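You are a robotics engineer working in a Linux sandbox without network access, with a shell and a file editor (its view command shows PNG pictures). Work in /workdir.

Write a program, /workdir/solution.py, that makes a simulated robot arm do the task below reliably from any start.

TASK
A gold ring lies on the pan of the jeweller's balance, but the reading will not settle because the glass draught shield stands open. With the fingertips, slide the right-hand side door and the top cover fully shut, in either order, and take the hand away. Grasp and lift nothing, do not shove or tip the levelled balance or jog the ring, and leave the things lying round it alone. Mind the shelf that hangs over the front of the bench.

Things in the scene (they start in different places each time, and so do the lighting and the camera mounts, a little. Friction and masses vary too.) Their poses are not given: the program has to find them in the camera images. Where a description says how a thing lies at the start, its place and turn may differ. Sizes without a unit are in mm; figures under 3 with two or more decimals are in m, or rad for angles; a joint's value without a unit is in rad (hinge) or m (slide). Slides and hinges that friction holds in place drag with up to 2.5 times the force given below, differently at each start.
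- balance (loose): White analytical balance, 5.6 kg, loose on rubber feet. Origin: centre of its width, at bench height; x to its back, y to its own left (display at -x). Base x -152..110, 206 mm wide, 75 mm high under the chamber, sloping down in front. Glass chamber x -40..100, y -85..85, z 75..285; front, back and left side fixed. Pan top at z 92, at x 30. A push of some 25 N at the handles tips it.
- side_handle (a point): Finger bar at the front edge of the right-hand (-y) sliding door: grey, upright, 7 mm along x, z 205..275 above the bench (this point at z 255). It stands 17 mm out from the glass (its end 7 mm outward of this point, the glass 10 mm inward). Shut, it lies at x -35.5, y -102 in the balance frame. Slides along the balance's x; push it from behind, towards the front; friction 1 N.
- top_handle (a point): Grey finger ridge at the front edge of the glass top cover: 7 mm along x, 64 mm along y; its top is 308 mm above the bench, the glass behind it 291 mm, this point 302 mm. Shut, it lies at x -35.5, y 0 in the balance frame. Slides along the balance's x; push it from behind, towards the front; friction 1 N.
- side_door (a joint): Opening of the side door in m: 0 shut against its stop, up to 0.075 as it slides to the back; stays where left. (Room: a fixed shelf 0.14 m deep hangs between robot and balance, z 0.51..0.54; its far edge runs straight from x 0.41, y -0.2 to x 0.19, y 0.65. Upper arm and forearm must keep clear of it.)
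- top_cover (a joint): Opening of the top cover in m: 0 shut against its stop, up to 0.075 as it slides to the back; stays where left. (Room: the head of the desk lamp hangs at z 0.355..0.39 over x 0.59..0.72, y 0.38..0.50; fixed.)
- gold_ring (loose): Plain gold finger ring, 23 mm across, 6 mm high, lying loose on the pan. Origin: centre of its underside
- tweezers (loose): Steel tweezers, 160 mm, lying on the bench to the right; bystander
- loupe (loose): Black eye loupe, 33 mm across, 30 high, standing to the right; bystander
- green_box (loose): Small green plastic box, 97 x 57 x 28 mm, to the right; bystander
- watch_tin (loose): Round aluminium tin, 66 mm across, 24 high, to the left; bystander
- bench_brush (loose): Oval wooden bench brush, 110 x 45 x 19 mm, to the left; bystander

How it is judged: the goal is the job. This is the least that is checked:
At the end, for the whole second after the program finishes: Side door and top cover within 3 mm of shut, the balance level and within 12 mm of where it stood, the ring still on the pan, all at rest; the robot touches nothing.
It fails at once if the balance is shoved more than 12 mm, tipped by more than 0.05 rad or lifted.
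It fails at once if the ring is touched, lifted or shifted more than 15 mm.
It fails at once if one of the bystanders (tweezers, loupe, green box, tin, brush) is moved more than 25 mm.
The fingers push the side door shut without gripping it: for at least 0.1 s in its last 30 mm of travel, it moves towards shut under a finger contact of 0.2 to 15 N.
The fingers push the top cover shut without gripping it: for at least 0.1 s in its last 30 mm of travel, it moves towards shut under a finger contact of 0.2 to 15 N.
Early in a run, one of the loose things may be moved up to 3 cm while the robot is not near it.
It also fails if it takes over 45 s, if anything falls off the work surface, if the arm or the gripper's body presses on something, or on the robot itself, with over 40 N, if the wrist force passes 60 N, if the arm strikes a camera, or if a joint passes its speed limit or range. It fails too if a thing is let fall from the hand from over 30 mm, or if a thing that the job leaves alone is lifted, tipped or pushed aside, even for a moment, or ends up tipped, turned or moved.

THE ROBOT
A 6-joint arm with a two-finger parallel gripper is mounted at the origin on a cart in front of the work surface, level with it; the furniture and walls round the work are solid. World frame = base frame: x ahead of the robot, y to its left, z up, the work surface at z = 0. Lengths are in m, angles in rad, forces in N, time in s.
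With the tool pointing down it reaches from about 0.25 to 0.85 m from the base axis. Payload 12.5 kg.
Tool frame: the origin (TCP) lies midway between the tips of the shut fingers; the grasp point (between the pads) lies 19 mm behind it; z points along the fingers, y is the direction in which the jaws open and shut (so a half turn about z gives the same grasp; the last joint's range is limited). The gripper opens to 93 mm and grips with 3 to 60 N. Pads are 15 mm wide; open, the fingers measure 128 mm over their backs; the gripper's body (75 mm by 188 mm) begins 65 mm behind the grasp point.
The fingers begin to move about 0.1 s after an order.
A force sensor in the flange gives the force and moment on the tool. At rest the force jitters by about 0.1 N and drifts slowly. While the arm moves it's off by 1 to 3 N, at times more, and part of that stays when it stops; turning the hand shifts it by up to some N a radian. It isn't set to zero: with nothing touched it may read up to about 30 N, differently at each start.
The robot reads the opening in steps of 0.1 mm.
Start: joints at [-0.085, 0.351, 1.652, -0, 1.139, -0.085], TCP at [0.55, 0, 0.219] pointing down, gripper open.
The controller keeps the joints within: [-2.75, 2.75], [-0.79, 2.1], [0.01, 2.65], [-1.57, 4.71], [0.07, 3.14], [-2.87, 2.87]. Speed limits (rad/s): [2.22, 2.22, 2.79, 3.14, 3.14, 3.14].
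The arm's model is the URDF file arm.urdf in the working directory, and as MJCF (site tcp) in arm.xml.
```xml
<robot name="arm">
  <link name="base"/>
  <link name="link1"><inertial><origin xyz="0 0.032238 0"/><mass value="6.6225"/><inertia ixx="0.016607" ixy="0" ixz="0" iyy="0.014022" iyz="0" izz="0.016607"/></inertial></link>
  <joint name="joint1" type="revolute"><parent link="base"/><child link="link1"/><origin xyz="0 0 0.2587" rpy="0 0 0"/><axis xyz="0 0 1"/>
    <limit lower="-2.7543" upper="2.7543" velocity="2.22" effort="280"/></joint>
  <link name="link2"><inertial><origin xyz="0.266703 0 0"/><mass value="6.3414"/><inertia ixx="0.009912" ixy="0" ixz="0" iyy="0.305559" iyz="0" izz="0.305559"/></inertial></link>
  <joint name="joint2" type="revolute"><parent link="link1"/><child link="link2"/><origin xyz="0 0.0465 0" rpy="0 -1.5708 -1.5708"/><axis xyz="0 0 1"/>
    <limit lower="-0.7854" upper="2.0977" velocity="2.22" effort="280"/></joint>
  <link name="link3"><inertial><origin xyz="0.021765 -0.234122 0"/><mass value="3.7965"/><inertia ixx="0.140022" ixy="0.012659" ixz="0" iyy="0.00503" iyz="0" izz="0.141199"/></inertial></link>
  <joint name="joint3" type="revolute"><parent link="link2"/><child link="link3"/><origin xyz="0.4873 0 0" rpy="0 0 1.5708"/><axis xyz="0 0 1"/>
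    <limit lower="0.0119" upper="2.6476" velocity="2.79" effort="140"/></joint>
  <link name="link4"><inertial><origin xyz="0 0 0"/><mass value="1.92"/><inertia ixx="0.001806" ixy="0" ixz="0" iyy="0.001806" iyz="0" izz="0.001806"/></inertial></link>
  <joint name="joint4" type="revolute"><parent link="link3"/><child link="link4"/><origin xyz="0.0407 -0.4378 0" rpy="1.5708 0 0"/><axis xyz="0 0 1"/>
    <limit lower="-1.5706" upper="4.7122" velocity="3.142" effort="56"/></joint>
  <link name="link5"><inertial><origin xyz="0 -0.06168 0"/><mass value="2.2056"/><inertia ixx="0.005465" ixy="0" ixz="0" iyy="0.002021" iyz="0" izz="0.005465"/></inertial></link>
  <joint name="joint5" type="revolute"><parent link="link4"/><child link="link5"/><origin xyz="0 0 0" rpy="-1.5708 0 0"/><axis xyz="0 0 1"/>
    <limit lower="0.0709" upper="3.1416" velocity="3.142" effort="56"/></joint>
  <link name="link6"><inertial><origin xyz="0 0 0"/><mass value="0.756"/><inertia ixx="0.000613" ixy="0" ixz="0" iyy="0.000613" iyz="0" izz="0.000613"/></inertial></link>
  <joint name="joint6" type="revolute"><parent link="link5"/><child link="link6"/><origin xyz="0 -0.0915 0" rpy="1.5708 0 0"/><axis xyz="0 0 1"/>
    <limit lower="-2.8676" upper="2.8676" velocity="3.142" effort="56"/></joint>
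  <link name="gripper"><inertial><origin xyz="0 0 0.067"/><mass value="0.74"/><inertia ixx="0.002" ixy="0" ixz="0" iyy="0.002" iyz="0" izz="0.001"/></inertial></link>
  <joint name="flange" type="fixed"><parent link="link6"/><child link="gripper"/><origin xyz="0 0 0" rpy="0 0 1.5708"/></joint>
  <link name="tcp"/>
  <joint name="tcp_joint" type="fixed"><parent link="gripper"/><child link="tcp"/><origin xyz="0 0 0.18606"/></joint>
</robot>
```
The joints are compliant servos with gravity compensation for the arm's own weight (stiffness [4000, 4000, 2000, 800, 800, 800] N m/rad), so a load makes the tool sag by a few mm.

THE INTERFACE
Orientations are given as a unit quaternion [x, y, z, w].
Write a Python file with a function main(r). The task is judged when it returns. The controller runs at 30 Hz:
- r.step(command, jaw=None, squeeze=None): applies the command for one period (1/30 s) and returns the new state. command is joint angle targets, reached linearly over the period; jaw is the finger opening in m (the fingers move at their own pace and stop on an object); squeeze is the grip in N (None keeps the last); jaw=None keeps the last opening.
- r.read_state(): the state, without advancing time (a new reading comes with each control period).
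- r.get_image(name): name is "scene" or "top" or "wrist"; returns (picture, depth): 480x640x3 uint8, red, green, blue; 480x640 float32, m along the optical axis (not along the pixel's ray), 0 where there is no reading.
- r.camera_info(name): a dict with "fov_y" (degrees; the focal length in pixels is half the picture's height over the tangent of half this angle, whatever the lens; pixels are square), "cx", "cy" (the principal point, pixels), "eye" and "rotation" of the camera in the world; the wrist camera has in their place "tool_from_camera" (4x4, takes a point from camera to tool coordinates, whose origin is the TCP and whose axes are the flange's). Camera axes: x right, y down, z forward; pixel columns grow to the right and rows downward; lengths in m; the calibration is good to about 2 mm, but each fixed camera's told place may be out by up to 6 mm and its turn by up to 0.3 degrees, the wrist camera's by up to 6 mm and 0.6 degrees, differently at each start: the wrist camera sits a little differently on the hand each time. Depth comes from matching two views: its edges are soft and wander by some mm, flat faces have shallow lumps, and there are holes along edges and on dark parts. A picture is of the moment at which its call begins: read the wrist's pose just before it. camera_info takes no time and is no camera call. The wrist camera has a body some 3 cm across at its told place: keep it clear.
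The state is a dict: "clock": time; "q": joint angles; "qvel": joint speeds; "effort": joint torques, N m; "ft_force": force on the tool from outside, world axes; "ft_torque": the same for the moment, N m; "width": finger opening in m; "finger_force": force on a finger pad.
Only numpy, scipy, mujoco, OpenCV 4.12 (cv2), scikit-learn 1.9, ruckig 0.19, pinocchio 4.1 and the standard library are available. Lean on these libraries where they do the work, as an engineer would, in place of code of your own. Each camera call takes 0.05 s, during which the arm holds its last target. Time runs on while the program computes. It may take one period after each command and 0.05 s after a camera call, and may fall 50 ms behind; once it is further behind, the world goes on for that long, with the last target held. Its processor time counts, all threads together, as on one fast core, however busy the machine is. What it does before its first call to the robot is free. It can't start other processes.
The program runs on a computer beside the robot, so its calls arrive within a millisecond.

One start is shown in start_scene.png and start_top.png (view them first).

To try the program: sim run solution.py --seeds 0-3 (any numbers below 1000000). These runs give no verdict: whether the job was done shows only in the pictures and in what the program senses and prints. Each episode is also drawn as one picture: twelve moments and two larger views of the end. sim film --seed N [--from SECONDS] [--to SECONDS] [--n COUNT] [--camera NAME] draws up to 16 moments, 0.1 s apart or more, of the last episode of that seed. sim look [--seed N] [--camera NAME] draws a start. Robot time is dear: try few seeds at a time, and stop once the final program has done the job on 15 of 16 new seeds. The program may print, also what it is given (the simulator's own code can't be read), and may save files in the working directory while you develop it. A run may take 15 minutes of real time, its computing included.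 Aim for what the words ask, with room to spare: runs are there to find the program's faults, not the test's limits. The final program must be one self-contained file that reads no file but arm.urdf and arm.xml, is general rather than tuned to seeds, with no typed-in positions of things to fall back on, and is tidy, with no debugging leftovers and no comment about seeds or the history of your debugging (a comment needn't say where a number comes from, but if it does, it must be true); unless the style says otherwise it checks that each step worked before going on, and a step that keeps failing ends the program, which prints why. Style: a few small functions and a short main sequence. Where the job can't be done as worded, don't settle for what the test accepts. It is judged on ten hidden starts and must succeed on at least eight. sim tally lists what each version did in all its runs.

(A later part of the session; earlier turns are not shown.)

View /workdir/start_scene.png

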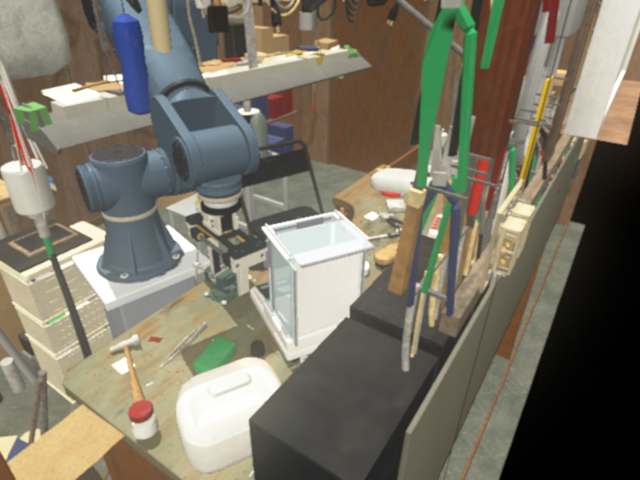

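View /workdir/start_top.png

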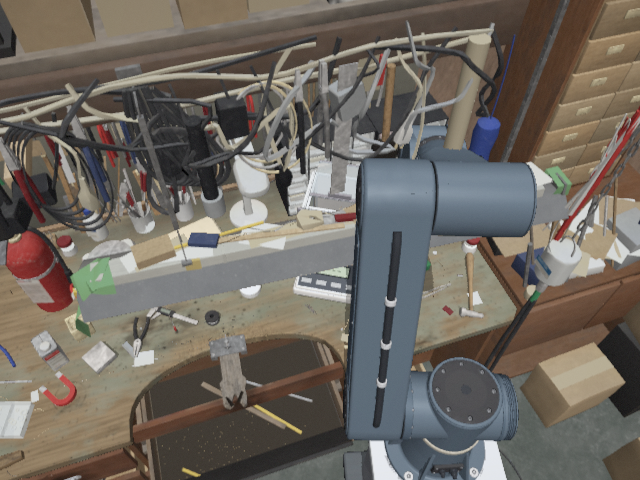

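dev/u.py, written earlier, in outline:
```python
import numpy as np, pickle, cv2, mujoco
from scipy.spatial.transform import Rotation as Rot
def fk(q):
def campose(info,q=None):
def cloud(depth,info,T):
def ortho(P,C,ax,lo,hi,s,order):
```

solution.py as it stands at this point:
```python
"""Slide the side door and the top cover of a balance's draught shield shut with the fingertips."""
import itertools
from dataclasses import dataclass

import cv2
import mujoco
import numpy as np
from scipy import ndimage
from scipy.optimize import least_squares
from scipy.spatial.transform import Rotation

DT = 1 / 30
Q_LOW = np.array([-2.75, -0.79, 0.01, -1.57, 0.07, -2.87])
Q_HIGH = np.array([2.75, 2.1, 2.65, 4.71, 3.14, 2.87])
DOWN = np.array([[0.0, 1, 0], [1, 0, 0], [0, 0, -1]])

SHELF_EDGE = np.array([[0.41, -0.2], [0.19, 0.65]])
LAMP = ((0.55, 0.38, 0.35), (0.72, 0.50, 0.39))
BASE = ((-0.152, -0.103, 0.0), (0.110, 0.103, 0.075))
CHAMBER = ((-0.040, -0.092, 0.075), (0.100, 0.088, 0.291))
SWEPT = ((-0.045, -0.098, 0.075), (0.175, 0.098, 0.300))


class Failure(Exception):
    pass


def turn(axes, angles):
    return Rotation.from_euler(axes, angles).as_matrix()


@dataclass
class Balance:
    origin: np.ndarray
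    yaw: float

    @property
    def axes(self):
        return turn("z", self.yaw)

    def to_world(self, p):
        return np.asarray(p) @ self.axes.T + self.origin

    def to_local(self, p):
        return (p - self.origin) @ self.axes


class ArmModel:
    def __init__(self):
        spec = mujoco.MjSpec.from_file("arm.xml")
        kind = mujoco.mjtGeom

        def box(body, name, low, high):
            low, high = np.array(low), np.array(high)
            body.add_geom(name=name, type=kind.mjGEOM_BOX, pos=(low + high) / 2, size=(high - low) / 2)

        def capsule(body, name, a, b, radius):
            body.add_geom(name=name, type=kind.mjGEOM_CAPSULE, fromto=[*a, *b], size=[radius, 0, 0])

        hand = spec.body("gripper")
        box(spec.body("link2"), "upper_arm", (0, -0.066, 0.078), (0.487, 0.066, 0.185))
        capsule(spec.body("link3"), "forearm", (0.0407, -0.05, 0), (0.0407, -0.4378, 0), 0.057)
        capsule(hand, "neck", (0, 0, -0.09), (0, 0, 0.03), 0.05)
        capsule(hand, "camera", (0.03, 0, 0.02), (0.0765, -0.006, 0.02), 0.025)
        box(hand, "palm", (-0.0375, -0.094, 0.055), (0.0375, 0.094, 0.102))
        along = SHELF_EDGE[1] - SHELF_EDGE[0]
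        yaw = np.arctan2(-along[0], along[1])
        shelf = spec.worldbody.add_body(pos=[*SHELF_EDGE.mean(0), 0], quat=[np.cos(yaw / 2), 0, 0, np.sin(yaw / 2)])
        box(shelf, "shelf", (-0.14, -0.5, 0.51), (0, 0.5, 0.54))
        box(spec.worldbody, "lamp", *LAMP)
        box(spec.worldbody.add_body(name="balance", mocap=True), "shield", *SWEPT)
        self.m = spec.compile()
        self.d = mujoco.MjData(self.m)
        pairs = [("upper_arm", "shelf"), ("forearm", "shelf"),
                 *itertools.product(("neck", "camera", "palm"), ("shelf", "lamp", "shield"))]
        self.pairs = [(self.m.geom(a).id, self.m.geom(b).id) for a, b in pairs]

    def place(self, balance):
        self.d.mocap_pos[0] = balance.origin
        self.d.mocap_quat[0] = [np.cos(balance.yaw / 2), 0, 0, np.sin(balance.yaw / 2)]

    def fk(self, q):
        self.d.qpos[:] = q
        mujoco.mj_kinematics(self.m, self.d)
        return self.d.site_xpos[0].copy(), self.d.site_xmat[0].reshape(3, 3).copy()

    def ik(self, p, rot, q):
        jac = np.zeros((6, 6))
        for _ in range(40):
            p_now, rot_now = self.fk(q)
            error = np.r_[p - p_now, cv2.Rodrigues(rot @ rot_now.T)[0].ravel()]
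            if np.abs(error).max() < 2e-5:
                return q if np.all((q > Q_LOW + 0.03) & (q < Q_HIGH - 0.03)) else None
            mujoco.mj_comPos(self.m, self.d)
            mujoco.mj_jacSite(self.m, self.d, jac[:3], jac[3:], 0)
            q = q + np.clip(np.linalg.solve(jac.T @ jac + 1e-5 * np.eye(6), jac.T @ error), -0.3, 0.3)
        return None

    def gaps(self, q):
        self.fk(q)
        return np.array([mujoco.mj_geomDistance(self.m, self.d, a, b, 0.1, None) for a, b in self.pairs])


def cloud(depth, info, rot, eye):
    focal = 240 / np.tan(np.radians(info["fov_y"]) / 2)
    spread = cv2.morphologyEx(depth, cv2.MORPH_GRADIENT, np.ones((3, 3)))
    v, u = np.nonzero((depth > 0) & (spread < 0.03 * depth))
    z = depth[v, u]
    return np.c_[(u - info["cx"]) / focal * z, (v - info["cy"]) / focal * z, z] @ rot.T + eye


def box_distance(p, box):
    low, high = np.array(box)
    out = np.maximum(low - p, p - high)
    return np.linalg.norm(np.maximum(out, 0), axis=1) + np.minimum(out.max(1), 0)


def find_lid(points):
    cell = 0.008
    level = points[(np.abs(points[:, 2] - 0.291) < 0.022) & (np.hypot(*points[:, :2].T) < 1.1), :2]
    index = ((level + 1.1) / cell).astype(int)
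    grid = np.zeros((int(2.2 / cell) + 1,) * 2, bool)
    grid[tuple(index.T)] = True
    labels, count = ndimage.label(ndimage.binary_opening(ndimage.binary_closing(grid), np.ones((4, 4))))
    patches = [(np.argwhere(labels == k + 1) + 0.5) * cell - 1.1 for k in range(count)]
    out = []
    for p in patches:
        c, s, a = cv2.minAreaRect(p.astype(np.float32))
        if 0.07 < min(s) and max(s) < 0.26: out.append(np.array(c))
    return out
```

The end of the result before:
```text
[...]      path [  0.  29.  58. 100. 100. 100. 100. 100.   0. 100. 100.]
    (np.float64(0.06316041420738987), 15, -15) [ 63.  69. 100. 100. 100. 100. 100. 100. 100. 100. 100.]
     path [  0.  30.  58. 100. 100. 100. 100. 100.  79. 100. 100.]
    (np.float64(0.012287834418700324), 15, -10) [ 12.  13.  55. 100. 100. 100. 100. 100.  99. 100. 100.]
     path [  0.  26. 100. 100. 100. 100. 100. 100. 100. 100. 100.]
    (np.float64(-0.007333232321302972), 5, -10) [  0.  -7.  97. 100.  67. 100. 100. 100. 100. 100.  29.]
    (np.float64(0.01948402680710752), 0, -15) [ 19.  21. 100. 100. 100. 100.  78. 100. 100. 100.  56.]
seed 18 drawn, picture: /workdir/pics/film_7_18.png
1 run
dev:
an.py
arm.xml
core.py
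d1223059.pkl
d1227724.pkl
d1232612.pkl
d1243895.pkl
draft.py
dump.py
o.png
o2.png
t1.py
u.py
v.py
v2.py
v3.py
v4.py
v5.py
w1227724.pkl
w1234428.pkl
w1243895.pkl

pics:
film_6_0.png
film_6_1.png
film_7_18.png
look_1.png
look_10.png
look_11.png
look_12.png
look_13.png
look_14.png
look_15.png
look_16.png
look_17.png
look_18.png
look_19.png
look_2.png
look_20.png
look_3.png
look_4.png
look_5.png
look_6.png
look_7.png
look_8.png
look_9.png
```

```bash
cd /workdir/dev; cat > v6.py <<'E'
from u import *
rows=[];orth=[]
np.set_printoptions(precision=1,suppress=True,linewidth=200)
for f in ['w1227724','w1243895','w1234428']:
    x,shots,log,n0,_,_=pickle.load(open(f+'.pkl','rb'));R=Rot.from_euler('z',x[3]).as_matrix();o=np.r_[x[:2],0]
    ims=[];Ps=[]
    for q,(c,z),i in shots[:3]:
        P=(cloud(z,i,campose(i,q))-o)@R;a=cm(P[...,2],0,.32);a[z==0]=0;ims.append(c[...,::-1])
        g=cv2.morphologyEx(z,cv2.MORPH_GRADIENT,np.ones((3,3)));k=(z>0)&(g<.03*z)&(P[...,2]<.315);Ps.append(P[k])
    rows.append(np.hstack(ims))
    P=Ps[0];k=P[:,1]<-.07
    orth.append(np.hstack([ortho(P,cm(P[:,2],.23,.315),(0,1),(-.17,-.13),(.19,.12),1800,P[:,2])[:449],ortho(P[k],cm(P[k,1],-.115,-.07),(0,2),(-.17,.07),(.19,.32),1800,-P[k,1])[:449],ortho(P,cm(P[:,0],-.06,.17),(1,2),(-.13,.07),(.12,.32),1800,-P[:,0])[:449]]))
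    F=np.array([s['ft_force'] for s in log[n0-1:]])@R;F-=F[0];print(F[::4].T)
cv2.imwrite('o.png',np.vstack(rows));cv2.imwrite('o2.png',np.vstack(orth))
E
python v6.py
```

View /workdir/dev/o.png

View /workdir/dev/o2.png

```text
[[ 0.   0.1 -0.2 -0.2 -0.2 -0.5  0.4 -0.5 -0.6 -0.4 -0.3 -0.4  0.3  0.2  0.4  0.4  0.3 -0.3  0.3 -0.3  0.5  0.1  0.2 -0.2 -0.4 -0.2  0.7  0.2  0.4 -0.2 -0.1 -0.1  0.   0.2  0.3  0.1  0.4  0.2]
 [ 0.   0.3  0.2 -0.2 -0.2 -0.5  0.3 -0.   0.1  0.4  0.3  0.4  0.3  0.4  0.5  0.6 -0.1  0.  -0.1 -0.4  0.1 -0.2  0.2 -0.5 -0.2 -0.1  0.2 -0.  -0.2 -0.3 -0.1  0.2  0.3 -0.1 -0.1 -0.1  0.1 -0. ]
 [ 0.   0.1  0.2 -0.   0.2 -0.1  0.2 -0.   0.3  0.3  0.3  0.1  0.5 -0.1  0.1  0.5  0.1  0.3  0.4  0.3 -0.1  0.4 -0.1  0.5  0.   0.3  0.1 -0.3  0.1  0.3  0.5 -0.1  0.4  0.4  0.2  0.3  0.3  0.4]]
[[ 0.  -0.1 -0.   0.   0.6  1.  -0.   0.6  0.9  0.9  0.9  0.7  0.4  1.   0.9  0.6  0.6  1.2  0.3  0.8  0.5  0.5  0.6  0.4  0.6  1.   0.7  0.9  0.7  0.6  0.1  0.6  0.8  0.9  1.   0.9  1.   1. ]
 [ 0.  -0.6 -0.4  0.   0.4  0.1 -0.6  0.1 -0.3 -0.5 -0.5 -0.4 -0.  -0.3 -0.5 -0.3  0.1 -0.3 -0.   0.2 -0.1 -0.3  0.  -0.1 -0.5 -0.1 -0.2 -0.3  0.1  0.  -0.  -0.3 -0.3 -0.5 -0.5 -0.4 -0.5 -0.7]
 [ 0.   0.3 -0.4 -0.6 -0.2 -0.4  0.1 -0.7 -0.1 -0.4 -0.3 -0.2  0.3 -0.4  0.7 -0.2  0.  -0.2  0.3 -0.7 -0.4 -0.5  0.1 -0.4 -0.4  0.2 -0.  -0.3 -0.   0.5 -0.4 -0.4  0.2 -0.2  0.1 -0.3 -0.  -0.4]]
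[[ 0.   0.2 -0.   0.5 -0.   0.4  0.4  0.1  0.1  0.3  0.1  0.   0.8  0.5  1.1  0.7  0.3  0.6  0.6  1.4  0.6  0.3  1.4  1.2  1.   0.8  0.7  0.8  0.4  0.3  0.6  1.1  0.4  0.4  0.4  0.4  0.5  0.5]
 [ 0.   0.  -0.4 -0.2 -0.4 -0.3 -0.1  0.  -0.1  0.1  0.2 -0.1  0.1  0.7 -0.1  0.1 -0.3  0.3 -0.3 -0.2 -0.  -0.6 -0.1 -0.8 -0.7  0.1 -0.2 -0.3 -0.1 -0.1 -0.3  0.  -0.1 -0.  -0.1  0.1  0.1  0.2]
 [ 0.   0.2 -0.1  0.1  0.5  0.7  1.1  0.1  0.   0.5  0.4  0.5  0.3  1.1 -0.1  0.4  0.3  0.7  0.3  0.3  0.7  0.5  0.3  0.2  0.1  0.5  0.8  0.7  0.7  0.9  0.7  0.6  0.6  0.6  0.6  0.6  0.6  0.6]]
```

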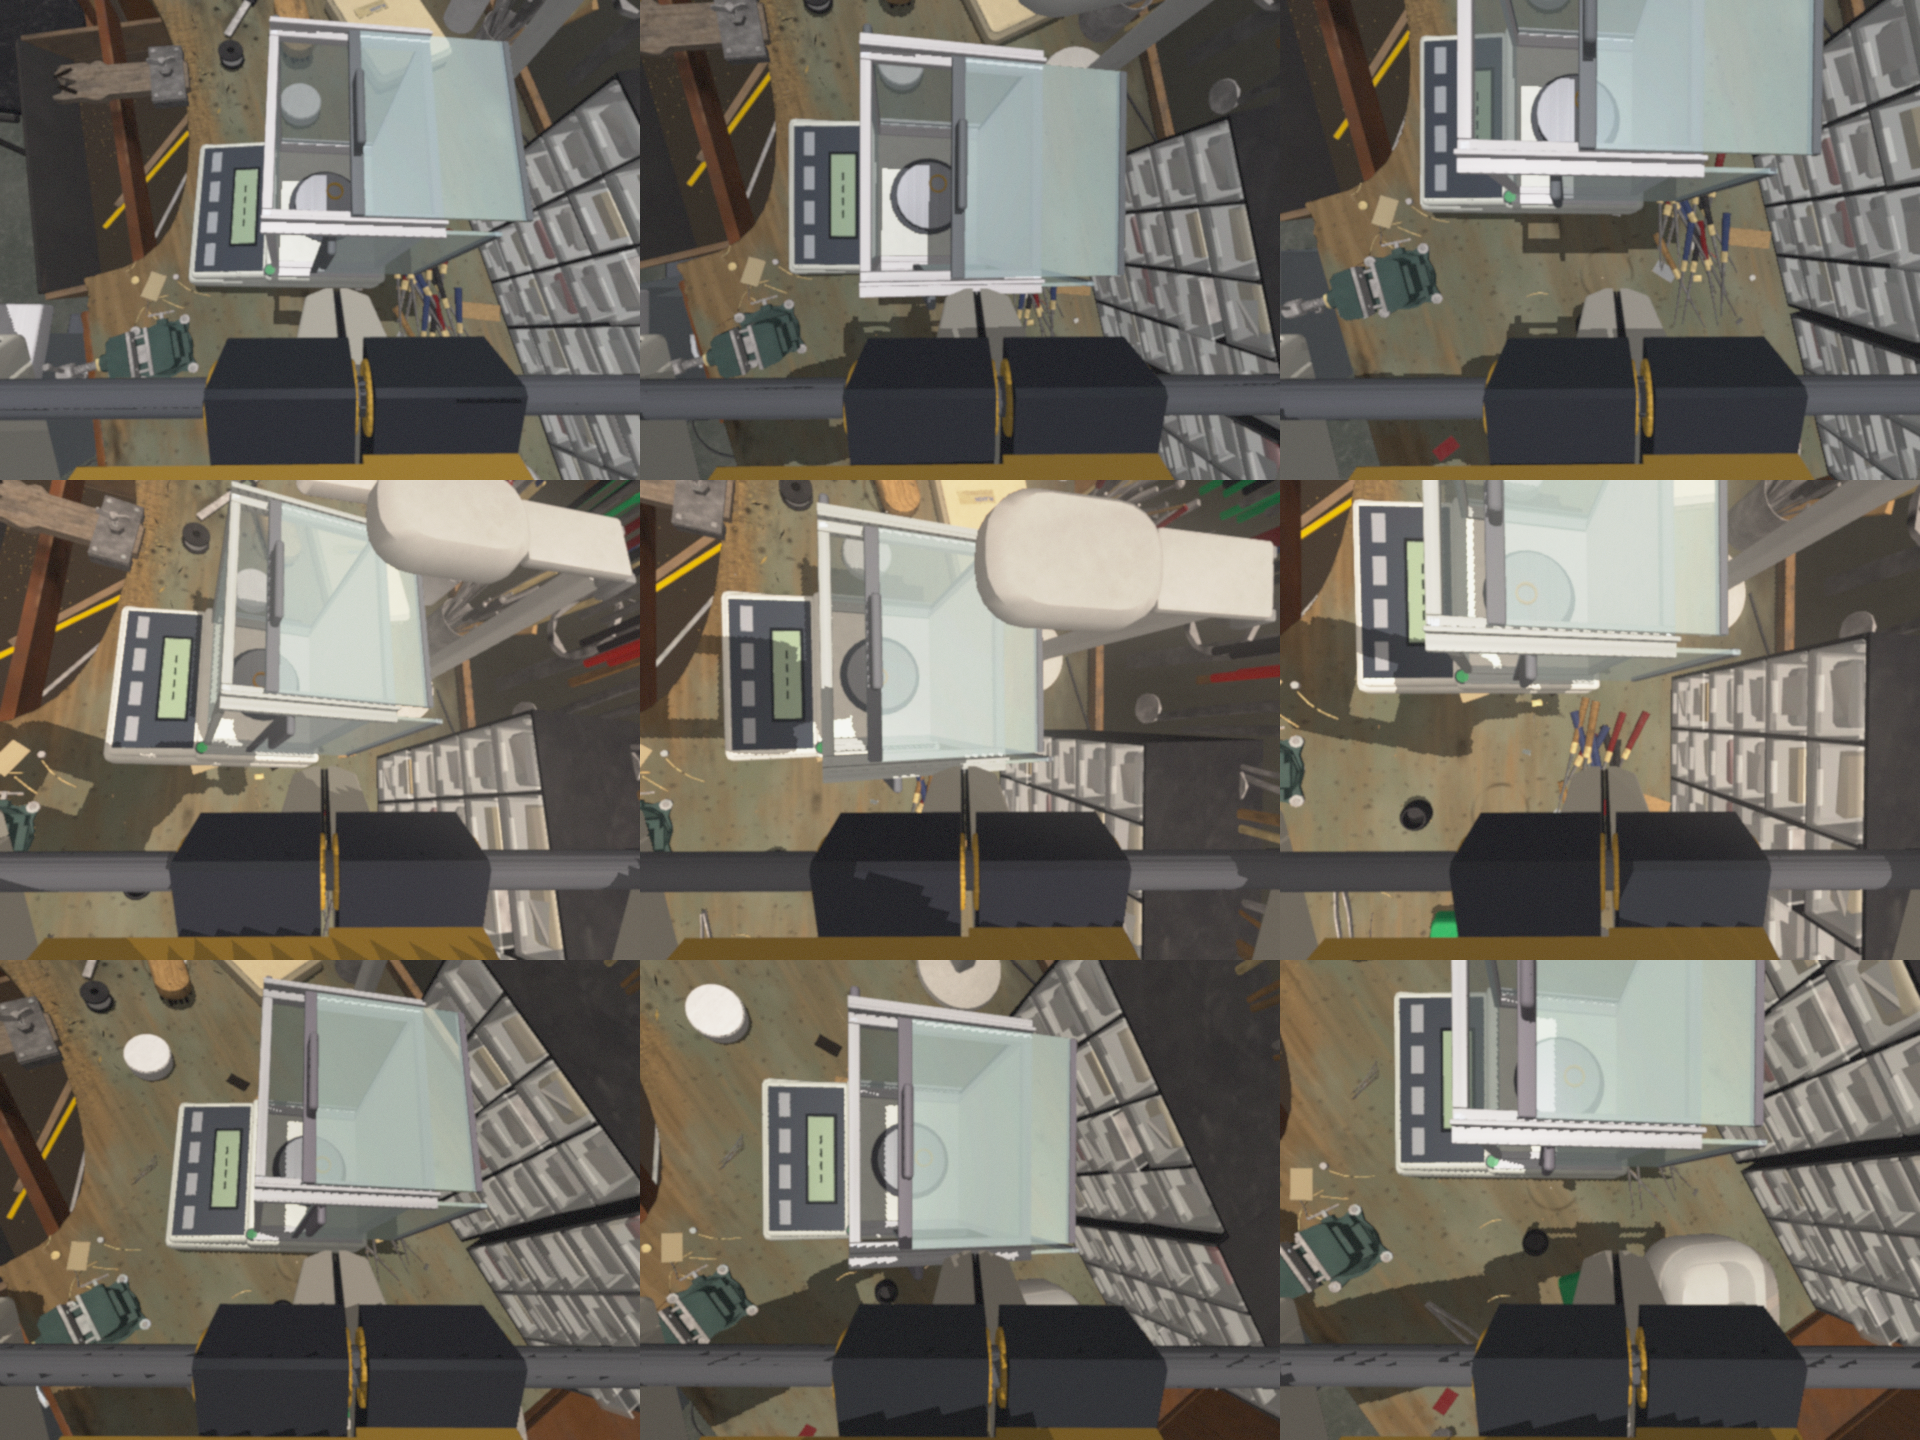

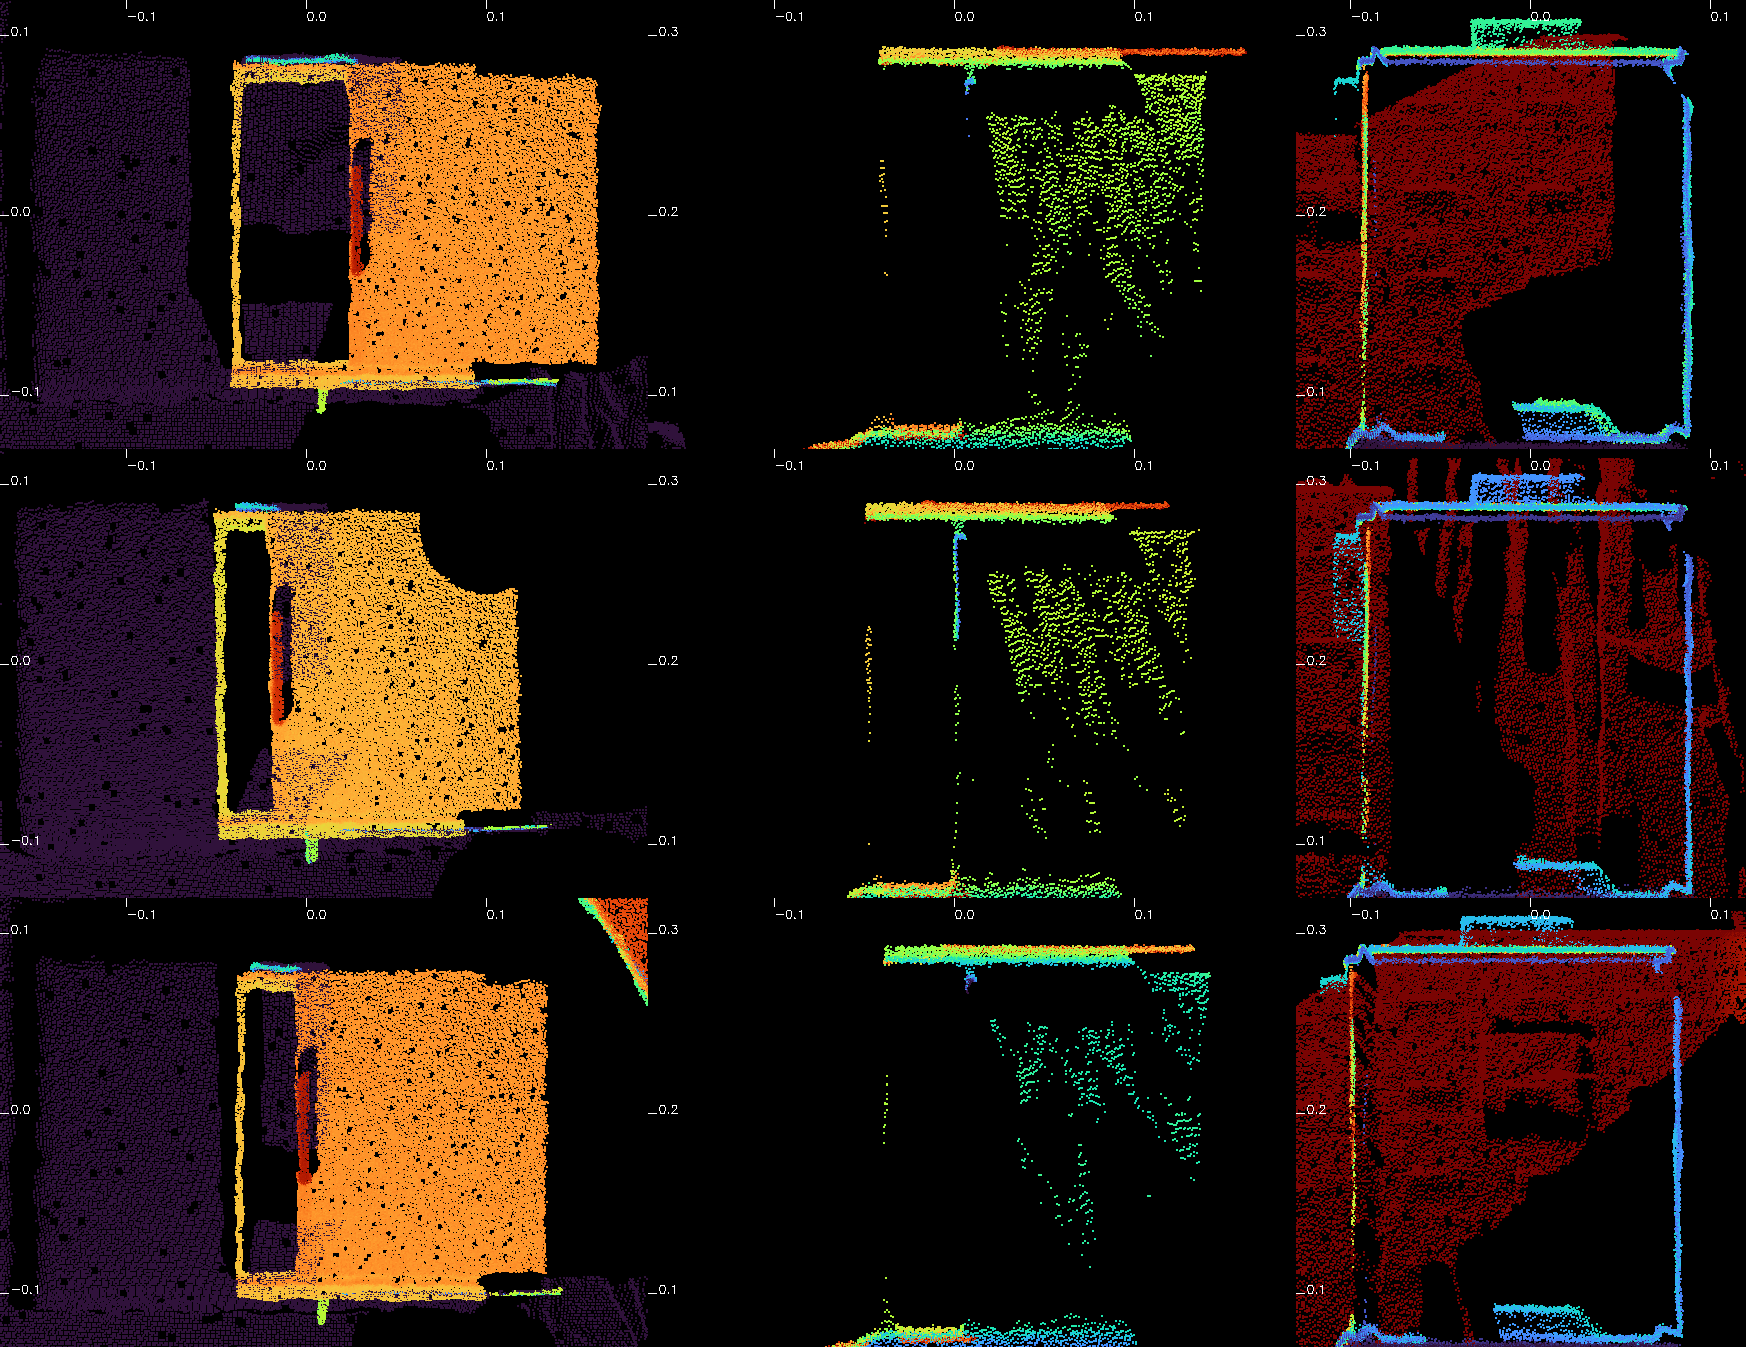

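```bash
cd /workdir; cat > solution.py <<'E'
"""Slide the side door and the top cover of a balance's draught shield shut with the fingertips.

The scene camera finds the balance, the wrist camera measures it and its handles, and the shut
fingers push each handle from behind until the force sensor feels the stop. For each move the hand
is tilted so as to keep the arm as far as possible from the shelf and the lamp.
"""
import itertools
from dataclasses import dataclass

import cv2
import mujoco
import numpy as np
from scipy import ndimage
from scipy.optimize import least_squares
from scipy.spatial.transform import Rotation, Slerp
from scipy.stats import theilslopes

DT = 1 / 30
X, Y, Z = np.eye(3)
Q_LOW = np.array([-2.75, -0.79, 0.01, -1.57, 0.07, -2.87])
Q_HIGH = np.array([2.75, 2.1, 2.65, 4.71, 3.14, 2.87])
DOWN = np.column_stack([Y, X, -Z])  # jaws along the slides, wrist camera on the +y side
FINGERTIP = np.array([[x, y, 0] for x in (-0.0075, 0.0075) for y in (-0.011, 0.011)])  # tool frame

# The room, in the world frame. Boxes are (low corner, high corner).
SHELF_EDGE = np.array([[0.41, -0.2], [0.19, 0.65]])
SHELF = ((-0.14, -0.5, 0.51), (0, 0.5, 0.54))  # about the middle of its far edge
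LAMP = ((0.55, 0.38, 0.35), (0.72, 0.50, 0.39))

# The balance, in its own frame.
BASE = ((-0.152, -0.103, 0), (0.110, 0.103, 0.075))
CHAMBER = ((-0.040, -0.092, 0.075), (0.100, 0.088, 0.291))
OPEN_DOOR = ((0, -0.092, 0.08), (0.15, -0.088, 0.28))
OPEN_COVER = ((0, -0.082, 0.287), (0.15, 0.082, 0.291))
SHIELD_ENVELOPE = ((-0.045, -0.098, 0.075), (0.175, 0.098, 0.300))
SLOPE_START, SLOPE = -0.055, 0.33  # the base falls away in front of this x
LID_Z = 0.291
FRAME_CORNER = np.array([-0.041, -0.096, 0])  # front right corner of the frame round the lid
DOOR_Y = -0.092
SHUT_X = -0.0355
HANDLE_HALF = 0.0035
VIEW_POINT = np.array([0.0, -0.15, 0.37])

TOUCH_FORCE, STOP_FORCE, BUMP_FORCE = 3.5, 6.5, 12.0
SHUT_TOLERANCE = 0.0025
ATTEMPTS = 3


class Failure(Exception):
    """A step did not work."""


@dataclass
class Slide:
    name: str
    handle_top: float
    handle_y: tuple  # the stretch of the handle that the camera measures
    rolls: range  # sideways tilts of the hand that suit it, degrees


SIDE_DOOR = Slide("side door", 0.275, (-0.112, -0.100), range(5, 21, 5))
TOP_COVER = Slide("top cover", 0.308, (-0.025, 0.025), range(0, 31, 5))


@dataclass
class Balance:
    origin: np.ndarray
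    yaw: float

    @property
    def axes(self):
        c, s = np.cos(self.yaw), np.sin(self.yaw)
        return np.array([[c, -s, 0], [s, c, 0], [0, 0, 1]])

    def to_world(self, p):
        return p @ self.axes.T + self.origin

    def to_local(self, p):
        return (p - self.origin) @ self.axes


# ---------------------------------------------------------------- kinematics and clearance

def yaw_quat(yaw):
    return [np.cos(yaw / 2), 0, 0, np.sin(yaw / 2)]


def build_model():
    """The arm wrapped in capsules, the obstacles as boxes, and the pairs to keep apart."""
    spec = mujoco.MjSpec.from_file("arm.xml")

    def capsule(link, a, b, radius):
        return spec.body(link).add_geom(type=mujoco.mjtGeom.mjGEOM_CAPSULE, fromto=[*a, *b], size=[radius, 0, 0])

    def box(corners, **pose):
        low, high = np.array(corners)
        return spec.worldbody.add_body(**pose).add_geom(
            type=mujoco.mjtGeom.mjGEOM_BOX, pos=(low + high) / 2, size=(high - low) / 2)

    arm = [capsule("link2", (0, 0.056, z), (0.487, 0.056, z), 0.01) for z in (0.088, 0.175)]
    arm += [capsule("link3", (0.0407, -0.05, 0), (0.0407, -0.4378, 0), 0.057)]
    hand = [capsule("gripper", (x, -0.08, 0.08), (x, 0.08, 0.08), 0.026) for x in (-0.016, 0.016)]
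    hand += [capsule("gripper", (0, 0, -0.09), (0, 0, 0.03), 0.05),
             capsule("gripper", (0.03, 0, 0.02), (0.0765, -0.006, 0.02), 0.025)]
    dx, dy = SHELF_EDGE[1] - SHELF_EDGE[0]
    shelf = box(SHELF, pos=[*SHELF_EDGE.mean(0), 0], quat=yaw_quat(np.arctan2(-dx, dy)))
    obstacles = [shelf, box(LAMP), box(SHIELD_ENVELOPE, mocap=True)]
    model = spec.compile()
    pairs = [*itertools.product(arm, [shelf]), *itertools.product(hand, obstacles)]
    return model, [(a.id, b.id) for a, b in pairs]


class Kinematics:
    def __init__(self):
        self.model, self.pairs = build_model()
        self.data = mujoco.MjData(self.model)

    def place(self, balance):
        self.data.mocap_pos[0], self.data.mocap_quat[0] = balance.origin, yaw_quat(balance.yaw)

    def fk(self, q):
        self.data.qpos[:] = q
        mujoco.mj_kinematics(self.model, self.data)
        return self.data.site_xpos[0].copy(), self.data.site_xmat[0].reshape(3, 3).copy()

    def ik(self, p, rot, q):
        jac = np.zeros((6, 6))
        for _ in range(40):
            p_now, rot_now = self.fk(q)
            error = np.r_[p - p_now, cv2.Rodrigues(rot @ rot_now.T)[0].ravel()]
            if np.abs(error).max() < 2e-5 and np.all((q > Q_LOW + 0.03) & (q < Q_HIGH - 0.03)):
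                return q
            mujoco.mj_comPos(self.model, self.data)
            mujoco.mj_jacSite(self.model, self.data, jac[:3], jac[3:], 0)
            q = q + np.clip(np.linalg.solve(jac.T @ jac + 1e-5 * np.eye(6), jac.T @ error), -0.3, 0.3)
        raise Failure(f"cannot reach {p.round(3)}")

    def gaps(self, q):
        self.fk(q)
        return np.array([mujoco.mj_geomDistance(self.model, self.data, a, b, 0.1, None) for a, b in self.pairs])

    def best_tilt(self, balance, tips, rolls, q):
        """The hand's orientation with the most room at all the tips; where there is plenty, the least tilted."""
        scored = []
        for roll, pitch in itertools.product(rolls, np.arange(-25, 11, 2.5)):
            rot = balance.axes @ Rotation.from_euler("xy", [roll, pitch], degrees=True).as_matrix() @ DOWN
            try:
                room = min(self.gaps(self.ik(balance.to_world(tip), rot, q)).min() for tip in tips)
            except Failure:
                continue
            scored.append((min(room, 0.03) - 1e-4 * np.hypot(roll, pitch), rot))
        if not scored:
            raise Failure("the balance is out of reach")
        return max(scored, key=lambda s: s[0])[1]


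# ---------------------------------------------------------------- motion

class Arm:
    """Straight-line moves of the shut hand, checked for room beforehand and watched by the force sensor."""

    def __init__(self, r):
        self.r, self.kin = r, Kinematics()
        self.q = np.array(r.read_state()["q"])
        self.p, self.rot = self.kin.fk(self.q)
        self.kin.place(Balance(-Z, 0.0))
        # The capsules are generous: the arm starts free although they already overlap the shelf.
        self.least_gaps = np.minimum(self.kin.gaps(self.q) - 0.001, 0.003)
        self.zero = np.array(r.read_state()["ft_force"])

    def step(self, q):
        self.q = q
        self.p, self.rot = self.kin.fk(q)
        return self.r.step(q, jaw=0.0, squeeze=20)["ft_force"] - self.zero

    def settle(self):
        """Come to rest and zero the force sensor."""
        forces = [self.step(self.q) for _ in range(8)]
        self.zero = self.zero + np.mean(forces[3:], axis=0)

    def plan(self, points, rots):
        path = [self.q]
        for p, rot in zip(points, rots):
            path.append(self.kin.ik(p, rot, path[-1]))
        if any(np.any(self.kin.gaps(q) < self.least_gaps) for q in path[:0:-3]):
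            raise Failure(f"no room on the way to {points[-1].round(3)}")
        return path[1:]

    def move(self, p, rot=None, speed=0.12, limit=BUMP_FORCE):
        turns = Rotation.from_matrix([self.rot, self.rot if rot is None else rot])
        angle = (turns[1] * turns[0].inv()).magnitude()
        duration = max(np.linalg.norm(p - self.p) / speed, angle / 0.5, 0.4)
        u = np.linspace(0, 1, int(duration / DT) + 1)[1:]
        u = np.clip(u ** 3 * (10 - 15 * u + 6 * u ** 2), 0, 1)
        for q in self.plan(self.p + np.outer(u, p - self.p), Slerp([0, 1], turns)(u).as_matrix()):
            if np.linalg.norm(self.step(q)) > limit:
                raise Failure("the hand bumped into something")

    def feel(self, p, speed, force):
        """Creep towards p. True as soon as something resists with the given force, False on arriving."""
        way = p - self.p
        length = np.linalg.norm(way)
        u = np.linspace(0, 1, int(length / speed / DT) + 2)[1:]
        for q in self.plan(self.p + np.outer(u, way), [self.rot] * len(u)):
            felt = self.step(q)
            if -felt @ way / length > force:
                return True
            if np.linalg.norm(felt) > BUMP_FORCE:
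                raise Failure("the fingers caught on something")
        return False


# ---------------------------------------------------------------- perception

def cloud(depth, info, rot, eye):
    """World points of a depth picture, without the smeared ones along edges."""
    focal = 240 / np.tan(np.radians(info["fov_y"]) / 2)
    spread = cv2.morphologyEx(depth, cv2.MORPH_GRADIENT, np.ones((3, 3)))
    v, u = np.nonzero((depth > 0) & (spread < 0.03 * depth))
    z = depth[v, u]
    return np.c_[(u - info["cx"]) / focal * z, (v - info["cy"]) / focal * z, z] @ rot.T + eye


def level_patches(points, tolerance, cell, narrowest):
    """Connected groups of the points at the lid's height, ignoring parts under `narrowest` cells wide."""
    points = points[(np.abs(points[:, 2] - LID_Z) < tolerance) & (np.hypot(*points[:, :2].T) < 1.1)]
    if not len(points):
        return []
    index = tuple(((points[:, :2] - points[:, :2].min(0)) / cell).astype(int).T + 2)
    grid = np.zeros(np.max(index, axis=1) + 3, bool)
    grid[index] = True
    labels, count = ndimage.label(ndimage.binary_opening(ndimage.binary_closing(grid), np.ones((narrowest,) * 2)))
    return [points[labels[index] == k + 1] for k in range(count)]


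def box_distance(p, box):
    low, high = np.array(box)
    outside = np.maximum(low - p, p - high)
    return np.linalg.norm(np.maximum(outside, 0), axis=1) + np.minimum(outside.max(1), 0)


def surface_distance(pose, points):
    """Signed distance of points from a half-open balance at pose (x, y, z, yaw)."""
    p = Balance(pose[:3], pose[3]).to_local(points)
    base = np.maximum(box_distance(p, BASE), p[:, 2] - BASE[1][2] - SLOPE * (p[:, 0] - SLOPE_START))
    return np.min([base, *(box_distance(p, b) for b in (CHAMBER, OPEN_DOOR, OPEN_COVER))], axis=0)


def fit_balance(points):
    """Fit the balance's shape under every lid-sized patch, facing every way, and keep the best."""
    fits = []
    for patch in level_patches(points, 0.022, 0.008, 4):
        if len(patch) < 100:
            continue
        centre, size, _ = cv2.minAreaRect(patch[:, :2].astype(np.float32))
        if min(size) < 0.06 or max(size) > 0.26:
            continue
        near = points[(np.linalg.norm(points[:, :2] - centre, axis=1) < 0.22) & (np.abs(points[:, 2] - 0.17) < 0.145)]
        near = near[::max(len(near) // 500, 1)]
        for yaw in np.arange(8) * np.pi / 4:
            guess = np.r_[centre - 0.06 * np.array([np.cos(yaw), np.sin(yaw)]), 0, yaw]
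            fit = least_squares(surface_distance, guess, args=(near,), loss="cauchy", f_scale=0.005,
                                x_scale=[1, 1, 1, 10], max_nfev=25)
            fits.append((np.mean(np.abs(fit.fun) < 0.006), fit.x))
    share, pose = max(fits, key=lambda f: f[0], default=(0, None))
    if share < 0.5:
        raise Failure("the scene camera does not show the balance")
    return Balance(np.r_[pose[:2], 0], pose[3])


def low_edge(p, along, low, high):
    """Outline points on the low side of p, one for each 4 mm of the axis `along`."""
    strips = [p[np.abs(p[:, along] - at) < 0.002] for at in np.arange(low, high, 0.004)]
    edge = np.array([s[s[:, 1 - along].argmin()] for s in strips if len(s) > 3])
    if len(edge) < 0.6 * len(strips):
        raise Failure("the edge of the lid is hidden")
    return edge


def refine_balance(points, balance):
    """The pose from the front and right edges of the lid's frame. Its z is the camera's error in height."""
    near = box_distance(balance.to_local(points), CHAMBER) < 0.05
    lid = max(level_patches(points[near], 0.014, 0.003, 1), key=len, default=[])
    if len(lid) < 2000:
        raise Failure("the wrist camera does not show the lid")
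    for _ in range(3):
        p = balance.to_local(lid)
        front, right = np.percentile(p[:, :2], 0.5, axis=0)
        right_edge = low_edge(p, 0, front + 0.012, front + 0.125)
        front_edge = low_edge(p, 1, right + 0.012, right + 0.16)
        slopes = theilslopes(right_edge[:, 1], right_edge[:, 0])[0], -theilslopes(front_edge[:, 0], front_edge[:, 1])[0]
        corner = balance.to_world(np.array([np.median(front_edge[:, 0]), np.median(right_edge[:, 1]), 0]))
        balance = Balance(corner, balance.yaw + np.arctan(np.mean(slopes)))
        balance.origin = np.r_[balance.to_world(-FRAME_CORNER)[:2], np.median(lid[:, 2]) - LID_Z]
    if abs(slopes[0] - slopes[1]) > 0.08:
        raise Failure("the lid's edges are not square")
    return balance


def measure_opening(points, balance, slide):
    p = balance.to_local(points)
    (y_low, y_high), top = slide.handle_y, slide.handle_top
    x = p[box_distance(p, ((SHUT_X - 0.015, y_low, top - 0.005), (SHUT_X + 0.09, y_high, top + 0.005))) < 0, 0]
    if len(x) < 8:
        raise Failure(f"the {slide.name}'s handle is not in sight")
    return np.median(x) - SHUT_X


def find_balance(r):
    for _ in range(ATTEMPTS):
        info = r.camera_info("scene")
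        try:
            return fit_balance(cloud(r.get_image("scene")[1], info,
                                     Rotation.from_quat(info["rotation"]).as_matrix(), info["eye"]))
        except Failure as failure:
            reason = failure
    raise reason


def wrist_cloud(arm):
    p, rot = arm.kin.fk(arm.r.read_state()["q"])
    depth, info = arm.r.get_image("wrist")[1], arm.r.camera_info("wrist")
    mount = np.array(info["tool_from_camera"])
    return cloud(depth, info, rot @ mount[:3, :3], p + rot @ mount[:3, 3])


def inspect(arm, balance):
    """Look at the balance from above its right side until it stands where the view was aimed."""
    reason = Failure("the balance does not stand still")
    for _ in range(ATTEMPTS + 1):
        arm.kin.place(balance)
        arm.move(balance.to_world(VIEW_POINT), arm.kin.best_tilt(balance, [VIEW_POINT], [25], arm.q))
        arm.settle()
        points = np.vstack([wrist_cloud(arm) for _ in range(2)])
        try:
            seen = refine_balance(points, balance)
            shift = np.linalg.norm((seen.origin - balance.origin)[:2])
            balance = Balance(np.r_[seen.origin[:2], 0], seen.yaw)
            if shift < 0.015:
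                return balance, {s.name: measure_opening(points, seen, s) for s in (SIDE_DOOR, TOP_COVER)}
        except Failure as failure:
            reason = failure
    raise reason


# ---------------------------------------------------------------- the job

def push_ends(opening):
    """Balance x of the TCP behind the open handle, and with the handle shut, for an upright hand."""
    shut = SHUT_X + HANDLE_HALF + FINGERTIP[:, 1].max()
    return shut + opening + 0.016, shut


def push_to_stop(arm, balance, shut_x):
    """Push towards the front, slowly at the end, until the stop resists; then ease off."""
    back = balance.axes @ X
    stop = arm.p + (shut_x - balance.to_local(arm.p)[0]) * back
    arm.settle()
    stopped = arm.feel(stop + 0.013 * back, 0.025, STOP_FORCE) or arm.feel(stop - 0.012 * back, 0.008, STOP_FORCE)
    print(f"DBG stop {stopped} at {(arm.p-stop)@back*1000:.1f} t {arm.r.read_state()['clock']:.1f}")
    arm.move(arm.p + 0.006 * back, limit=np.inf)
    if not stopped:
        raise Failure("felt no stop")


def push_side_door(arm, balance, opening):
    start, shut = push_ends(opening)
    y, z = DOOR_Y - 0.013, SIDE_DOOR.handle_top - 0.011
    rot = arm.kin.best_tilt(balance, [np.array([x, y - 0.008, z]) for x in (start, shut)], SIDE_DOOR.rolls, arm.q)
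    inward = balance.axes @ Y
    beside = balance.to_world(np.array([start, y, z]))
    arm.move(beside - 0.02 * inward + 0.04 * Z, rot)
    arm.move(beside - 0.009 * inward)
    arm.settle()
    touched = arm.feel(beside + 0.016 * inward, 0.008, TOUCH_FORCE)
    print(f"DBG touch {touched} {(arm.p-beside)@inward*1000:.1f}", Rotation.from_matrix(balance.axes.T@rot@DOWN.T).as_euler('xyz',True).round(1))
    arm.move(arm.p - 0.0045 * inward, limit=np.inf)
    if not touched:
        raise Failure("did not feel the side of the shield")
    push_to_stop(arm, balance, shut)


def push_top_cover(arm, balance, opening):
    start, shut = push_ends(opening)
    y, z = -0.012, LID_Z + 0.005
    rot = arm.kin.best_tilt(balance, [np.array([x, y, z]) for x in (start, shut)], TOP_COVER.rolls, arm.q)
    print("DBG top", Rotation.from_matrix(balance.axes.T@rot@DOWN.T).as_euler('xyz',True).round(1))
    behind = balance.to_world(np.array([start, y, z - (FINGERTIP @ rot.T)[:, 2].min()]))
    arm.move(behind + 0.035 * Z, rot)
    arm.settle()
    if arm.feel(behind, 0.025, STOP_FORCE):
        raise Failure("the fingers landed on the cover")
    push_to_stop(arm, balance, shut)


def withdraw(arm, balance):
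    """Get the fingers away from the shield: outward and up beside it, straight up above it."""
    outward = 0.02 if balance.to_local(arm.p)[1] < DOOR_Y else 0.0
    rise = max(0.335 - arm.p[2], 0.0)
    arm.move(arm.p + rise * Z - outward * balance.axes @ Y, limit=np.inf)


def shut(arm, balance, openings, slide, push):
    """Push one slide until its stop has been felt and the camera shows it shut."""
    for _ in range(ATTEMPTS):
        arm.kin.place(balance)
        try:
            push(arm, balance, max(openings[slide.name], 0.0))
            felt = True
        except Failure as failure:
            print(f"{slide.name}: {failure}")
            felt = False
        withdraw(arm, balance)
        balance, openings = inspect(arm, balance)
        print(f"{slide.name}: {1000 * openings[slide.name]:.1f} mm open")
        print("DBG", balance, openings)
        if felt and openings[slide.name] < SHUT_TOLERANCE:
            return balance, openings
    raise Failure(f"the {slide.name} would not shut")


def main(r):
    arm = Arm(r)
    away = arm.p + 0.13 * Z, arm.rot
    try:
        balance = find_balance(r)
        print("DBG scene", balance)
        arm.kin.place(balance)
        arm.move(*away)
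        balance, openings = inspect(arm, balance)
        print("DBG", balance, openings)
        balance, openings = shut(arm, balance, openings, SIDE_DOOR, push_side_door)
        shut(arm, balance, openings, TOP_COVER, push_top_cover)
        arm.move(*away)
        arm.settle()
        print("Both slides are shut and the hand is away.")
    except Failure as failure:
        print(f"Giving up: {failure}")
E
cd dev; cat > t2.py <<'E'
import sys;sys.path.insert(0,'..')
from solution import *
import pickle,time
np.set_printoptions(precision=4,suppress=True,linewidth=200)
K=Kinematics()
print(K.gaps(np.array([-0.085, 0.351, 1.652, -0, 1.139, -0.085]))[:3])
for f in ['d1227724','d1243895','d1223059','d1232612']:
    d=pickle.load(open(f+'.pkl','rb'));(c,z),i=d['scene'];t=time.time()
    print(fit_balance(cloud(z,i,Rotation.from_quat(i['rotation']).as_matrix(),i['eye'])),time.time()-t)
for f in ['w1227724','w1243895','w1234428']:
    x,shots,log,n0,_,_=pickle.load(open(f+'.pkl','rb'));print(x)
    for q,(c,z),i in shots[:2]:
        p,rot=K.fk(q);M=i['tool_from_camera'];P=cloud(z,i,rot@M[:3,:3],p+rot@M[:3,3])
        for dx in([0,0,0,0],[.03,0,0,.05],[0,-.03,0,-.1],[-.025,.025,0,0]):
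          try:
            t=time.time();B=refine_balance(P,Balance(np.r_[x[:2],0]+dx[:3],x[3]+dx[3]));print(B,[round(measure_opening(P,B,s)*1000,1) for s in(TOP_COVER,SIDE_DOOR)],round(time.time()-t,3))
          except Failure as e: print(e)
    L=B.to_local(P);print('slope',[round(float(np.median(L[(abs(L[:,0]-a)<.003)&(abs(L[:,1])<.07)&(L[:,2]<.1),2])),3) for a in(-.145,-.12,-.1,-.08,-.07)])
E
python t2.py 2>&1 | grep -v -i warn
```

```text
[-0.0017 -0.007  -0.015 ]
Balance(origin=array([0.504 , 0.2883, 0.    ]), yaw=np.float64(-0.01594309407347944)) 0.14603447914123535
Balance(origin=array([0.5196, 0.3514, 0.    ]), yaw=np.float64(0.2725509755626073)) 0.14487671852111816
Balance(origin=array([0.5222, 0.3015, 0.    ]), yaw=np.float64(0.18510059432315448)) 0.13089728355407715
Balance(origin=array([0.5391, 0.2675, 0.    ]), yaw=np.float64(0.30652644787300853)) 0.13352251052856445
[0.5041 0.2859 0.0119 0.0151]
Balance(origin=array([0.5044, 0.2867, 0.0002]), yaw=np.float64(0.012376167728311457)) [np.float64(62.3), np.float64(43.6)] 0.088
Balance(origin=array([0.5044, 0.2867, 0.0002]), yaw=np.float64(0.012452663878652931)) [np.float64(62.3), np.float64(43.6)] 0.08
Balance(origin=array([0.5044, 0.2867, 0.0002]), yaw=np.float64(0.012452663890918363)) [np.float64(62.4), np.float64(43.6)] 0.077
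Balance(origin=array([0.5045, 0.2868, 0.0002]), yaw=np.float64(0.011657132857291757)) [np.float64(62.3), np.float64(43.6)] 0.073
Balance(origin=array([0.5041, 0.2892, 0.0016]), yaw=np.float64(0.011742355751914159)) [np.float64(63.1), np.float64(44.8)] 0.082
Balance(origin=array([0.5041, 0.2892, 0.0016]), yaw=np.float64(0.011742342844859824)) [np.float64(63.1), np.float64(44.8)] 0.084
Balance(origin=array([0.5041, 0.2892, 0.0016]), yaw=np.float64(0.011742344293849414)) [np.float64(63.1), np.float64(44.8)] 0.082
Balance(origin=array([0.5041, 0.2893, 0.0016]), yaw=np.float64(0.01162915442282345)) [np.float64(63.1), np.float64(44.8)] 0.077
slope [0.057, 0.062, 0.067, 0.071, 0.073]
[ 0.5193  0.3512 -0.0014  0.2714]
Balance(origin=array([ 0.5106,  0.349 , -0.0029]), yaw=np.float64(0.28339948096169487)) [np.float64(27.5), np.float64(45.4)] 0.071
Balance(origin=array([ 0.5106,  0.349 , -0.0029]), yaw=np.float64(0.2833994809892385)) [np.float64(27.6), np.float64(45.4)] 0.071
Balance(origin=array([ 0.5106,  0.349 , -0.0029]), yaw=np.float64(0.2833994809892385)) [np.float64(27.6), np.float64(45.4)] 0.071
Balance(origin=array([ 0.5106,  0.349 , -0.0029]), yaw=np.float64(0.2833994809616949)) [np.float64(27.5), np.float64(45.4)] 0.072
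Balance(origin=array([ 0.5103,  0.351 , -0.0019]), yaw=np.float64(0.3111044065653729)) [np.float64(27.6), np.float64(42.2)] 0.073
Balance(origin=array([ 0.5103,  0.3511, -0.0019]), yaw=np.float64(0.3107882139284953)) [np.float64(27.6), np.float64(42.2)] 0.074
Balance(origin=array([ 0.5103,  0.3511, -0.0019]), yaw=np.float64(0.31078832301949794)) [np.float64(27.7), np.float64(42.2)] 0.076
Balance(origin=array([ 0.5103,  0.351 , -0.0019]), yaw=np.float64(0.3111044065653729)) [np.float64(27.6), np.float64(42.2)] 0.078
slope [0.053, 0.059, 0.064, 0.068, 0.07]
[ 0.5825  0.2223 -0.0042 -0.286 ]
Balance(origin=array([0.5831, 0.2151, 0.0007]), yaw=np.float64(-0.2910132567812211)) [np.float64(30.8), np.float64(41.8)] 0.082
Balance(origin=array([0.5831, 0.2151, 0.0007]), yaw=np.float64(-0.291013256934684)) [np.float64(30.8), np.float64(41.8)] 0.081
Balance(origin=array([0.583 , 0.2151, 0.0007]), yaw=np.float64(-0.29100579095165435)) [np.float64(30.8), np.float64(41.9)] 0.081
Balance(origin=array([0.5831, 0.2152, 0.0006]), yaw=np.float64(-0.2913762765883946)) [np.float64(30.8), np.float64(41.8)] 0.079
Balance(origin=array([0.5824, 0.2191, 0.0021]), yaw=np.float64(-0.2562772267544936)) [np.float64(31.8), np.float64(40.2)] 0.091
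Balance(origin=array([0.5824, 0.2191, 0.0021]), yaw=np.float64(-0.25627720409993454)) [np.float64(31.8), np.float64(40.2)] 0.092
Balance(origin=array([0.5824, 0.2191, 0.0021]), yaw=np.float64(-0.2562508905713366)) [np.float64(31.8), np.float64(40.2)] 0.087
Balance(origin=array([0.5824, 0.2191, 0.002 ]), yaw=np.float64(-0.25622672118207585)) [np.float64(31.8), np.float64(40.2)] 0.088
slope [0.052, 0.059, 0.063, 0.068, 0.069]
```

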